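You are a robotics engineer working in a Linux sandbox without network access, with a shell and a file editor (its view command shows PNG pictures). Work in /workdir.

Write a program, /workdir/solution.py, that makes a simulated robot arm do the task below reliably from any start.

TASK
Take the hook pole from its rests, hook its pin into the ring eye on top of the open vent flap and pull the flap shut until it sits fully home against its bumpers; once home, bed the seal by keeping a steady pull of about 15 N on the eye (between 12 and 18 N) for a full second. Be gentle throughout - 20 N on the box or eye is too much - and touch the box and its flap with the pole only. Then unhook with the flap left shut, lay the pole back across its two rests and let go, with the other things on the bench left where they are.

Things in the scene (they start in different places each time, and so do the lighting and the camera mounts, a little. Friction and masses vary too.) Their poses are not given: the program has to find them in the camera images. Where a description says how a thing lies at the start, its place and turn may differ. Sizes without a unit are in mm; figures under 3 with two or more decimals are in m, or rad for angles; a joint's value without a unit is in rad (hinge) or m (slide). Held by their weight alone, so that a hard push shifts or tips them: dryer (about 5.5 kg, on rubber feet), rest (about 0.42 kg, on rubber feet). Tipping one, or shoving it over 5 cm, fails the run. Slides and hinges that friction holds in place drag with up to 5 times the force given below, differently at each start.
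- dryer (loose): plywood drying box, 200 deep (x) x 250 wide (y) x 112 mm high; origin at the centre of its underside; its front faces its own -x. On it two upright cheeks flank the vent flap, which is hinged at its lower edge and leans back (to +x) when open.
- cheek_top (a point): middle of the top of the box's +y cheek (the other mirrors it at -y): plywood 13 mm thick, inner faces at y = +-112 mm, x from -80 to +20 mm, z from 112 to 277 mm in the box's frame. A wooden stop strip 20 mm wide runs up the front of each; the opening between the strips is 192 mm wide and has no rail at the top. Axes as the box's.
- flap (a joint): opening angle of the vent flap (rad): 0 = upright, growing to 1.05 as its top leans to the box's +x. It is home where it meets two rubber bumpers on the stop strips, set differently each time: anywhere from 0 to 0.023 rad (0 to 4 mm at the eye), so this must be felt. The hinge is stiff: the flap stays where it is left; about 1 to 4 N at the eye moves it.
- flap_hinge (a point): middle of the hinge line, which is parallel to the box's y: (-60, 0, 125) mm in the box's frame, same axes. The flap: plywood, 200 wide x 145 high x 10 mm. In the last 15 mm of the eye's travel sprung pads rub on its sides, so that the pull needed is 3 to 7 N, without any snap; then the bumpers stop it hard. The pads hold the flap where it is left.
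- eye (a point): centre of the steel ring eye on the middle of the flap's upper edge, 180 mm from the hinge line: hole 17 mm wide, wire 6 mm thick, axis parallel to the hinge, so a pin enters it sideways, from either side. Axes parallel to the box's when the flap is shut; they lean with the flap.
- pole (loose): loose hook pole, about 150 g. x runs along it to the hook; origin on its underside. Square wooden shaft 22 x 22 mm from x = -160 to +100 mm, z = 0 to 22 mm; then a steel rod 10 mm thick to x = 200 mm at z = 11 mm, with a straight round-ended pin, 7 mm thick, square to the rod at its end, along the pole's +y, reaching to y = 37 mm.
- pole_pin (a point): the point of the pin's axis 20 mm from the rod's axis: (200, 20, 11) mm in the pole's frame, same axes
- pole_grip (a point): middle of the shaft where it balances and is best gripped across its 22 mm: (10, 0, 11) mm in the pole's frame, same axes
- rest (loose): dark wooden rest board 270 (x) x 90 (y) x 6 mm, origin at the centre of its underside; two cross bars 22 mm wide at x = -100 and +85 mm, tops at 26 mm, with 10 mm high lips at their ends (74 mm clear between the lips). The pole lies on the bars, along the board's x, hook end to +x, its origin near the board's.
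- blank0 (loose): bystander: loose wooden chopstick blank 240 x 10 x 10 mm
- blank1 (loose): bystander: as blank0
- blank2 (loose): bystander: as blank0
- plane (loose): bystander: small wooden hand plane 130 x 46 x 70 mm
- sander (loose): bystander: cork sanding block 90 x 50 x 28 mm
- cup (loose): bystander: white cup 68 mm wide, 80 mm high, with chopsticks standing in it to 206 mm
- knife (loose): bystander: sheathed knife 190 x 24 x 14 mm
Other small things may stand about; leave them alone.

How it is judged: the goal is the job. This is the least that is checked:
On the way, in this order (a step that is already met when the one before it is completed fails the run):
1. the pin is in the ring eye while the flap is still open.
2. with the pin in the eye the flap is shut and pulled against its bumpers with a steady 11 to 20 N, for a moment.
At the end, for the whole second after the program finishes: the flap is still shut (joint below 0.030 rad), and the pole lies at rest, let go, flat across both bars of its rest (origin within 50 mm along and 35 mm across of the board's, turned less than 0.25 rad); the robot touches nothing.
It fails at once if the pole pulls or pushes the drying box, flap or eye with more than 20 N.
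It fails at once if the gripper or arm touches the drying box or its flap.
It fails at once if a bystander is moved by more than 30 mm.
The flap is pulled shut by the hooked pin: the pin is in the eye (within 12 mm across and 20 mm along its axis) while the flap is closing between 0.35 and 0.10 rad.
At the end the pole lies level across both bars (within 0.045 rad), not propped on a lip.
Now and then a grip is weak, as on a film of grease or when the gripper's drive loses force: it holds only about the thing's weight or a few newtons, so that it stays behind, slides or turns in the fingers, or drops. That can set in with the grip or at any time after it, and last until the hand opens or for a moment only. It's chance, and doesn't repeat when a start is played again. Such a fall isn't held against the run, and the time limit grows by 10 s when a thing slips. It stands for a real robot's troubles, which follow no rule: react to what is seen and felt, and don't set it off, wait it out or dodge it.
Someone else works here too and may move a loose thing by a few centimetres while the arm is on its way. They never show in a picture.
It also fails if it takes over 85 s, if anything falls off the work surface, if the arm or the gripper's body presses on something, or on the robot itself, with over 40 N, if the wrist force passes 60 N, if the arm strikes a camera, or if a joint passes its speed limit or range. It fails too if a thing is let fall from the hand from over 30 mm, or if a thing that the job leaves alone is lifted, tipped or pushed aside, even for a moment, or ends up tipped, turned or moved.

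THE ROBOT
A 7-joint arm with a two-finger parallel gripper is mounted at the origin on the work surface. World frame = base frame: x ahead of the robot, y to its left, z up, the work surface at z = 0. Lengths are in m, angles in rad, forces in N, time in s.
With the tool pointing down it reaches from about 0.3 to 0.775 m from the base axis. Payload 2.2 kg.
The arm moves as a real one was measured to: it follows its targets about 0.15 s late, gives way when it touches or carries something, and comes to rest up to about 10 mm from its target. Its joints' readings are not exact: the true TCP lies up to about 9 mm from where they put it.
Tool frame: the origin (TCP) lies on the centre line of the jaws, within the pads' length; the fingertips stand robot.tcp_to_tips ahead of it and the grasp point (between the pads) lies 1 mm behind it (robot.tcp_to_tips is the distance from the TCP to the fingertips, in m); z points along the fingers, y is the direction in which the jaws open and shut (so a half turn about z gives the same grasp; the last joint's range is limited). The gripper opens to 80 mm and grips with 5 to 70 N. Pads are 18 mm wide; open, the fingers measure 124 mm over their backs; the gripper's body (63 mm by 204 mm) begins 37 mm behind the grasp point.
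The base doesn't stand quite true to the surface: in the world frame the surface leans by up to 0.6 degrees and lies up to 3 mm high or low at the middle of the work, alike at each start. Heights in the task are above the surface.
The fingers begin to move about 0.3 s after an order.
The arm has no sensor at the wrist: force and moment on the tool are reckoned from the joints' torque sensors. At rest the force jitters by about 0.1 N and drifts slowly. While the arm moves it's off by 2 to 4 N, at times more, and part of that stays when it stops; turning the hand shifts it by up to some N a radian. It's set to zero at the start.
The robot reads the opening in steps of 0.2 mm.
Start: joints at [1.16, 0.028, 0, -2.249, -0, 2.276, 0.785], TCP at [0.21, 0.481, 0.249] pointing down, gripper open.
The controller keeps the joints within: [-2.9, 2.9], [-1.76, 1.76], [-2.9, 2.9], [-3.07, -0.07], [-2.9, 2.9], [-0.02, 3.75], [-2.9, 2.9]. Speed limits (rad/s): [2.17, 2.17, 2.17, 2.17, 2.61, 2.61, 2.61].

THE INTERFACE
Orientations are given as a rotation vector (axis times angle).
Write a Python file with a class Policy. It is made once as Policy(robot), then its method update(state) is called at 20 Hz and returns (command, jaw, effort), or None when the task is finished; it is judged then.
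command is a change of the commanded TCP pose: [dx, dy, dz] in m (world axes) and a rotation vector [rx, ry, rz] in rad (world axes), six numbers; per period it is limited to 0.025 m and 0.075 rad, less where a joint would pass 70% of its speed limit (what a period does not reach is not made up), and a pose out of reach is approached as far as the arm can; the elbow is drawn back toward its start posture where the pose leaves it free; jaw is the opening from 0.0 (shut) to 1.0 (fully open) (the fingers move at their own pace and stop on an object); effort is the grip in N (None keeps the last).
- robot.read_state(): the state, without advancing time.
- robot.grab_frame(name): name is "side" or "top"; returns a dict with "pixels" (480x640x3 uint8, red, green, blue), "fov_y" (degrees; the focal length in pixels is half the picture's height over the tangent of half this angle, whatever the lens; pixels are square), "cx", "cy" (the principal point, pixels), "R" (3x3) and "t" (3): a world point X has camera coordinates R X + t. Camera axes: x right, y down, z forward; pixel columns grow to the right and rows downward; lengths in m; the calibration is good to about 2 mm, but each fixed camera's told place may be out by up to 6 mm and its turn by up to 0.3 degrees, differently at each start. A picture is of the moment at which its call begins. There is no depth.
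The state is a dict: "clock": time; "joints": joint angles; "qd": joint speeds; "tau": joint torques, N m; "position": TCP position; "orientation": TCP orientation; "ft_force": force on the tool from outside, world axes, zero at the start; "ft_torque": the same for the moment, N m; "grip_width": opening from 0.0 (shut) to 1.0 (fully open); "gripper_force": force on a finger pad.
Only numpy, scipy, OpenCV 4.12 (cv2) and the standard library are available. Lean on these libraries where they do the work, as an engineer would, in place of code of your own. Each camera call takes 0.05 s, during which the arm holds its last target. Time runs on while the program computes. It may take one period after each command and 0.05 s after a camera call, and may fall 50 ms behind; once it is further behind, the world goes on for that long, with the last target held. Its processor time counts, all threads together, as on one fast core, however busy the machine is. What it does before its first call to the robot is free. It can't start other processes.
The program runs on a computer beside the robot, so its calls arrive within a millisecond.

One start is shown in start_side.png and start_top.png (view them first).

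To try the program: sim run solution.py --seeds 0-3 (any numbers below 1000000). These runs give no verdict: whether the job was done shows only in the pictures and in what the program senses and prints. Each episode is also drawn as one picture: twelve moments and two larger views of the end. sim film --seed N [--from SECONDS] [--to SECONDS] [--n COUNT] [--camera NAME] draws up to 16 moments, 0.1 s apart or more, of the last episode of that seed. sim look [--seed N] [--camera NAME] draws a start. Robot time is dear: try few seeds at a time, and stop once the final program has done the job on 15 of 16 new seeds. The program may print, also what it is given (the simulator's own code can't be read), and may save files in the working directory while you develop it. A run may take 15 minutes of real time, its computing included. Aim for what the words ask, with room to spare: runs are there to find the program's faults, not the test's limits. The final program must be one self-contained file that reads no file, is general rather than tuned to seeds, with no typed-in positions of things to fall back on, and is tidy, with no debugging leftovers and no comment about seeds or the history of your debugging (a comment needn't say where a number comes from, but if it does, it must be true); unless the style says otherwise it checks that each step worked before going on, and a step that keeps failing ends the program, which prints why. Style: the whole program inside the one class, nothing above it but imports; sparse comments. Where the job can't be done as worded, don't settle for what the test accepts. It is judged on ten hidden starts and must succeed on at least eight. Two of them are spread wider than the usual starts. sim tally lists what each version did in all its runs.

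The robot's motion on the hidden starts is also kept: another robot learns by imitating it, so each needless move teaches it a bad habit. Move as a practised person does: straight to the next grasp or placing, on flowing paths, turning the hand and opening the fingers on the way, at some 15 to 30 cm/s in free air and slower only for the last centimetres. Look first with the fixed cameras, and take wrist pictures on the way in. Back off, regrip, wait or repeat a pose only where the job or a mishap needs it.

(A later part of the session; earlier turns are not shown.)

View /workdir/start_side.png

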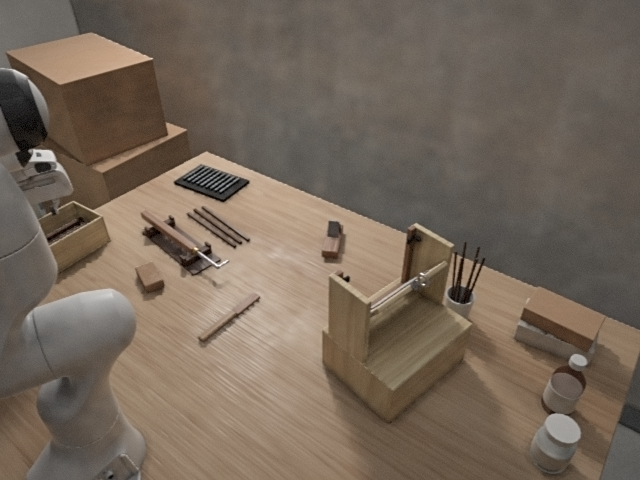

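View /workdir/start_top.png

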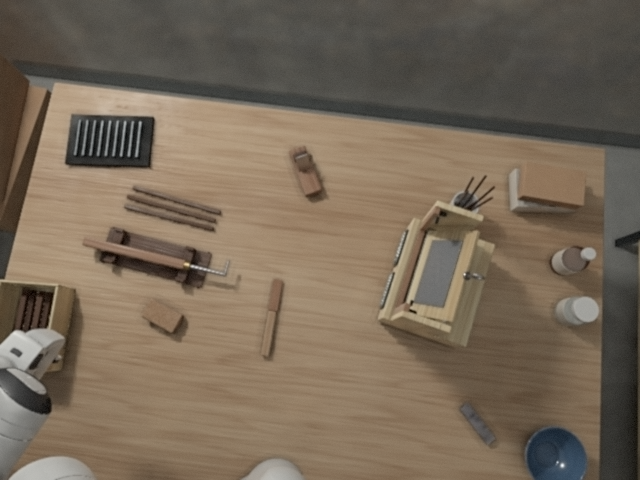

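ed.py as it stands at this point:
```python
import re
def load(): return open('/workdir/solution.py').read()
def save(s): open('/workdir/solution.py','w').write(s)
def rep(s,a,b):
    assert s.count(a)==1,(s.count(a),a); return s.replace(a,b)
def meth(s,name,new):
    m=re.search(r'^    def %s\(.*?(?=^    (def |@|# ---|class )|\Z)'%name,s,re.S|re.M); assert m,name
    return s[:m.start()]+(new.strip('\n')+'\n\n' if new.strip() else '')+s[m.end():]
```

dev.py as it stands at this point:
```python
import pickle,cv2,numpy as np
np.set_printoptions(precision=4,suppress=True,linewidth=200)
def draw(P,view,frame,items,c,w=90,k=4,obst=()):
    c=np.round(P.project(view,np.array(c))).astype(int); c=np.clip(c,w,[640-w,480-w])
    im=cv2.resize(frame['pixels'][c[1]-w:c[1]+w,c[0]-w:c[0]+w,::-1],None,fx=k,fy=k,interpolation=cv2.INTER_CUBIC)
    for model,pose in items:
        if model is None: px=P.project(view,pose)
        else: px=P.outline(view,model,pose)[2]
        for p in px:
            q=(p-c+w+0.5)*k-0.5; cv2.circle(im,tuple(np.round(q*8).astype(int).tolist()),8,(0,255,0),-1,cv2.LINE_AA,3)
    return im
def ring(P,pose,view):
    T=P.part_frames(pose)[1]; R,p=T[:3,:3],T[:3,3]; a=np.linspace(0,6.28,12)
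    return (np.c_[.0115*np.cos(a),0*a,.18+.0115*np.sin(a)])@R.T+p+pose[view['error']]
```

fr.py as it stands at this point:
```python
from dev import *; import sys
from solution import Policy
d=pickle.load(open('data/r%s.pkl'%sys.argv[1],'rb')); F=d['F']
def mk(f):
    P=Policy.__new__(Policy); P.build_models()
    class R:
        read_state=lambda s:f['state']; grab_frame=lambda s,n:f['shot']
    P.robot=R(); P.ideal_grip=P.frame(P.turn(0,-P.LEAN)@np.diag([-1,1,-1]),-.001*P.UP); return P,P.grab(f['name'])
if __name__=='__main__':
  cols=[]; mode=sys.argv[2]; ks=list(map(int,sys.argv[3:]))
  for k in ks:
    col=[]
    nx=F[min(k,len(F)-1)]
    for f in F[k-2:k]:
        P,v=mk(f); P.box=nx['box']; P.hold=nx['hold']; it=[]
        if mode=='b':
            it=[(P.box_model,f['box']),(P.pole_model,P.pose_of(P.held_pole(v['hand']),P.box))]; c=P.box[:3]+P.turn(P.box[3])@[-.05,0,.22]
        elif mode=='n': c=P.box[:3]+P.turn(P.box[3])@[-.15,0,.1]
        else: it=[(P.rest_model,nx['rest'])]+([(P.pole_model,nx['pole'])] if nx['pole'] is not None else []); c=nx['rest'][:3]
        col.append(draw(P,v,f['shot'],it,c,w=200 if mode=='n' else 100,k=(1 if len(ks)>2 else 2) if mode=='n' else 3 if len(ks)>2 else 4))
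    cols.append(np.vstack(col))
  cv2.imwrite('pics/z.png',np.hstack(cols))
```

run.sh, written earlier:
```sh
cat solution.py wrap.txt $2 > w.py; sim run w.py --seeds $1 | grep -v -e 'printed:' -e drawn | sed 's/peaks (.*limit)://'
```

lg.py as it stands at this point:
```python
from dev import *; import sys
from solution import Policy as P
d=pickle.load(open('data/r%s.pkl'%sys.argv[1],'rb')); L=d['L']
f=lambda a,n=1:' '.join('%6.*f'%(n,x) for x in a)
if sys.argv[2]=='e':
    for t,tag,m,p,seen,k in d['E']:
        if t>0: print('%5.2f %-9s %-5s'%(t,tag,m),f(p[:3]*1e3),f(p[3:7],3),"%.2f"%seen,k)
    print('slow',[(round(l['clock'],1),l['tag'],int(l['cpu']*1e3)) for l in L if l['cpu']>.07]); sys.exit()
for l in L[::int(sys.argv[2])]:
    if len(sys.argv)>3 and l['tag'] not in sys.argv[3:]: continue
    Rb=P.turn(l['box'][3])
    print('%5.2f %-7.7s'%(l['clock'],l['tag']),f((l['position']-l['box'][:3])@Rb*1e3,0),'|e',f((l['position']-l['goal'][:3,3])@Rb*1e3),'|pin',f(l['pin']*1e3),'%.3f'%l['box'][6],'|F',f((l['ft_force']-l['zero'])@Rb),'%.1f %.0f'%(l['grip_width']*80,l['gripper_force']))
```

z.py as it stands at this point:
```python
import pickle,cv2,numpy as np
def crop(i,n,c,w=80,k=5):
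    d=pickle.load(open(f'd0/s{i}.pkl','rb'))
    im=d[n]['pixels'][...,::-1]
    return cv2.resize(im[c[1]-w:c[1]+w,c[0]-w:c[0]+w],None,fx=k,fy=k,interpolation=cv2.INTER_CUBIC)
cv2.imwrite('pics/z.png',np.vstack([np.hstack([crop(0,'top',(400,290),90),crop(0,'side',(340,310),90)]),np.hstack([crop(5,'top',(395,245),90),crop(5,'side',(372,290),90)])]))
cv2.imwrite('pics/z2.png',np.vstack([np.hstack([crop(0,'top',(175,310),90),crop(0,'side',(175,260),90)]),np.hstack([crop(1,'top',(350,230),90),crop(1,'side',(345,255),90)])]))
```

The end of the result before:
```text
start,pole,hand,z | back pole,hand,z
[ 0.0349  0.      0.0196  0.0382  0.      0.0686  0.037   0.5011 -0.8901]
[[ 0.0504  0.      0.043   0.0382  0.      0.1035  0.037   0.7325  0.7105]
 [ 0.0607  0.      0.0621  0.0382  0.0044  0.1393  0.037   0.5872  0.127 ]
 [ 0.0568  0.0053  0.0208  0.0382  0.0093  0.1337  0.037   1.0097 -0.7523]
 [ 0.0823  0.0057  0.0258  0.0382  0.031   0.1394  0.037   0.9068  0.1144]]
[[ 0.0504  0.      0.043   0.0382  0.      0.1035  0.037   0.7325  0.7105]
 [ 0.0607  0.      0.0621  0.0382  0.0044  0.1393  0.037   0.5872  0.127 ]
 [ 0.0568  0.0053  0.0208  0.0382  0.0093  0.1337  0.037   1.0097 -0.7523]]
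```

```bash
cd /workdir; python3 - <<'E'
from ed import *
s=load()
s=meth(s,'arch','''
    def arch(self, low, high):
        """Control points for the pin's way from the bench to the eye: up, clear of the box's front, then in above the cheeks."""
        ahead = self.turn(self.box[3])[:, 0]
        reach = min(np.linalg.norm(high[:2] - low[:2]) / 0.08, 1.0)
        level = max(high[2], low[2]) * (1 - reach) + 0.345 * reach
        above = np.r_[low[:2], level] - reach * ahead * np.clip(0.23 + (low - self.box[:3]) @ ahead, 0.0, 0.15)
        return [low + 0.6 * (above - low), above, np.r_[high[:2], level] - 0.06 * reach * ahead]
''')
save(s)
E
export OMP_NUM_THREADS=1 OPENBLAS_NUM_THREADS=1; python3 clr.py; bash run.sh 0-3 inj1.txt
```

```text
start,pole,hand,z | back pole,hand,z
[ 0.0349  0.      0.0196  0.0381  0.0123  0.0686  0.037   0.5011 -0.8901]
[[ 0.0504  0.      0.043   0.0381  0.0123  0.1035  0.037   0.7325  0.7105]
 [ 0.2738  0.0118  0.0211  0.0382  0.0469  0.1392  0.037   1.0035 -0.6002]
 [ 0.0568  0.0134  0.0208  0.0381  0.0507  0.1337  0.037   1.0097 -0.7523]
 [ 0.212   0.0189  0.0232  0.0382  0.0489  0.1392  0.037   0.9582 -0.8335]]
[[0.0504 0.     0.043  0.0381 0.0123 0.1035 0.037  0.7325 0.7105]
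 [0.0349 0.0353 0.0511 0.0382 0.0349 0.1392 0.037  0.667  0.0273]
 [0.0372 0.0375 0.0415 0.0382 0.0372 0.1363 0.037  0.7452 0.78  ]]
seed 0: ran (25.82 s, 5.38 s of it while the program computed)
   {'wrist_N': 10.96, 'joint_speed': 0.4}
    5.5 s: the pole has slipped out of the hand
    15.0 s: the fingers landed on something
    Stopping: the pole fell on its side or back and cannot be turned over
    log 53733
seed 1: ran (24.22 s, 3.82 s of it while the program computed)
   {'wrist_N': 5.88, 'joint_speed': 0.67}
    6.7 s: the pole has slipped out of the hand
    Stopping: the pole fell on its side or back and cannot be turned over
    log 28913
seed 2: ran (14.11 s, 1.66 s of it while the program computed)
   {'wrist_N': 8.99, 'joint_speed': 0.35}
    10.4 s: the grip has gone weak
    taut [-8.2 -1.4  2.1] -> [-8.2 -1.4  2.1]
    taut [-21.1  -0.8  -1.7] -> [-21.1  -0.8  -1.7]
    11.1 s: the pole has slipped out of the hand
    Stopping: the pole lies where the hand would touch the box
    log 8602
seed 3: ran (18.47 s, 3.87 s of it while the program computed)
   {'wrist_N': 4.86, 'joint_speed': 0.37}
    9.1 s: the pole has slipped out of the hand
    Stopping: the pole lies where the hand would touch the box
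    log 54464
4 run
```

```bash
cd /workdir; cat > lost.py <<'E'
from dev import *; import sys
runs=sys.argv[1:]; sys.argv=['',runs[0]]
from fr import mk
cols=[]
for r in runs:
    d=pickle.load(open('data/r%s.pkl'%r,'rb')); F=d['F']; L=d['L']
    t=[l['clock'] for a,l in zip(L,L[1:]) if a['pole'] is None and l['pole'] is not None][0]; pole=[l['pole'] for l in L if l['clock']==t][0]
    k=[i for i,f in enumerate(F) if f['name']=='top' and f['state']['clock']<t][-1]; col=[]
    for f in F[k:k+2]:
        P,v=mk(f); P.box=f['box']; P.pole=pole; P.hold=np.zeros(13); col.append(draw(P,P.beside_box([v])[0],f['shot'],[(P.pole_model,pole)],pole[:3],w=80,k=3))
    print(r,P.turn(P.box[3]).T@(pole[:3]-P.box[:3]),pole[3]-P.box[3],pole[4:6],P.box[6],[P.clears_box(P.grasp(x)) for x in(0,-.06,-.14)],[round(e[4],2) for e in d['E'] if e[5]==k+2]); cols.append(np.vstack(col))
cv2.imwrite('pics/z.png',np.hstack(cols))
E
python3 lost.py 53733 28913 8602 54464 | sed 's/np.float64//g'; python3 lg.py 53733 4 | sed -n 42,56p
```

View /workdir/pics/z.png

```text
53733 [-0.4904 -0.1087  0.024 ] 0.030164651057082992 [0.0947 1.592 ] 0.8394159464093349 [True, True, True] [(0.81), (0.61), (0.4), (0.37), (0.42), (0.41), (0.49), (0.43), (0.42), (0.35), (0.42), (0.42), (0.67), (0.73), (0.67), (0.72)]
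28913 [-0.3557 -0.0729  0.0148] 0.12491045023695069 [-0.048   3.1678] 0.6902224997760679 [True, True, True] [(0.67), (0.71), (0.29), (0.25), (0.52), (0.54), (0.58), (0.56), (0.33), (0.33), (0.33), (0.33), (0.4), (0.38), (0.42), (0.3)]
8602 [-0.0942 -0.0205  0.1391] 0.06788935868365975 [-0.8924  0.0272] 0.4826280261692157 [False, True, True] [(0.68), (0.72), (0.28), (0.63)]
54464 [-0.0714  0.0613  0.1059] 1.5552596933241167 [ 0.3514 -0.0376] 0.6278444360433505 [False, False, False] [(0.68), (0.73), (0.44), (0.49), (0.44), (0.41), (0.43), (0.43), (0.6), (0.56), (0.55), (0.6), (0.14), (0.24), (0.21), (0.19)]
10.99 pick_up   -677   -341    253 |e    2.2   -3.8    3.0 |pin    0.0    0.0    0.0 0.839 |F   -2.4    4.6    2.7 60.0 0
11.19 pick_up   -678   -339    250 |e    0.7   -1.5    0.9 |pin    0.0    0.0    0.0 0.839 |F   -2.0    4.1    2.5 60.0 0
13.10 pick_up   -679   -338    250 |e  -12.8  -14.6    5.0 |pin    0.0    0.0    0.0 0.838 |F   -2.1    3.4    2.1 60.0 0
13.30 pick_up   -669   -320    244 |e  -26.0  -23.8    8.4 |pin    0.0    0.0    0.0 0.838 |F   -1.3    3.8    2.1 60.0 0
13.50 pick_up   -646   -289    230 |e  -34.5  -28.5    8.4 |pin    0.0    0.0    0.0 0.838 |F   -3.2    3.1    2.9 60.0 0
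13.75 pick_up   -605   -244    213 |e  -31.5  -26.6   12.0 |pin    0.0    0.0    0.0 0.838 |F   -1.2    6.9    1.2 60.0 0
14.00 pick_up   -575   -215    202 |e  -37.1  -39.2   27.3 |pin    0.0    0.0    0.0 0.838 |F   -4.5    2.0    3.6 60.0 0
14.25 pick_up   -523   -164    168 |e  -16.7  -25.6   29.8 |pin    0.0    0.0    0.0 0.838 |F   -0.6    4.4    1.0 60.0 0
14.50 pick_up   -506   -141    140 |e  -16.6  -26.5   51.5 |pin    0.0    0.0    0.0 0.838 |F   -3.1    1.5    3.8 60.0 0
14.70 pick_up   -482   -115     89 |e    5.7   -5.3   35.3 |pin    0.0    0.0    0.0 0.838 |F   -0.4    3.5   -0.5 60.0 0
14.90 pick_up   -484   -109     50 |e    4.8   -0.6   14.6 |pin    0.0    0.0    0.0 0.838 |F   -0.9    2.8    0.1 60.0 0
15.10 pick_up   -488   -107     37 |e    2.9    1.6   -3.2 |pin    0.0    0.0    0.0 0.838 |F   -1.6    2.0    1.5 60.0 0
15.30 pick_up   -491   -105     35 |e    7.2    4.2  -30.1 |pin    0.0    0.0    0.0 0.838 |F    0.2    1.9    0.3 60.0 0
15.50 pick_up   -504    -98     52 |e    1.7   10.9  -37.1 |pin    0.0    0.0    0.0 0.838 |F   -0.7    1.7   -0.4 60.0 0
15.70 pick_up   -511    -98     83 |e   -2.5   11.6  -18.1 |pin    0.0    0.0    0.0 0.838 |F   -2.3    3.4    1.1 60.0 0
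```

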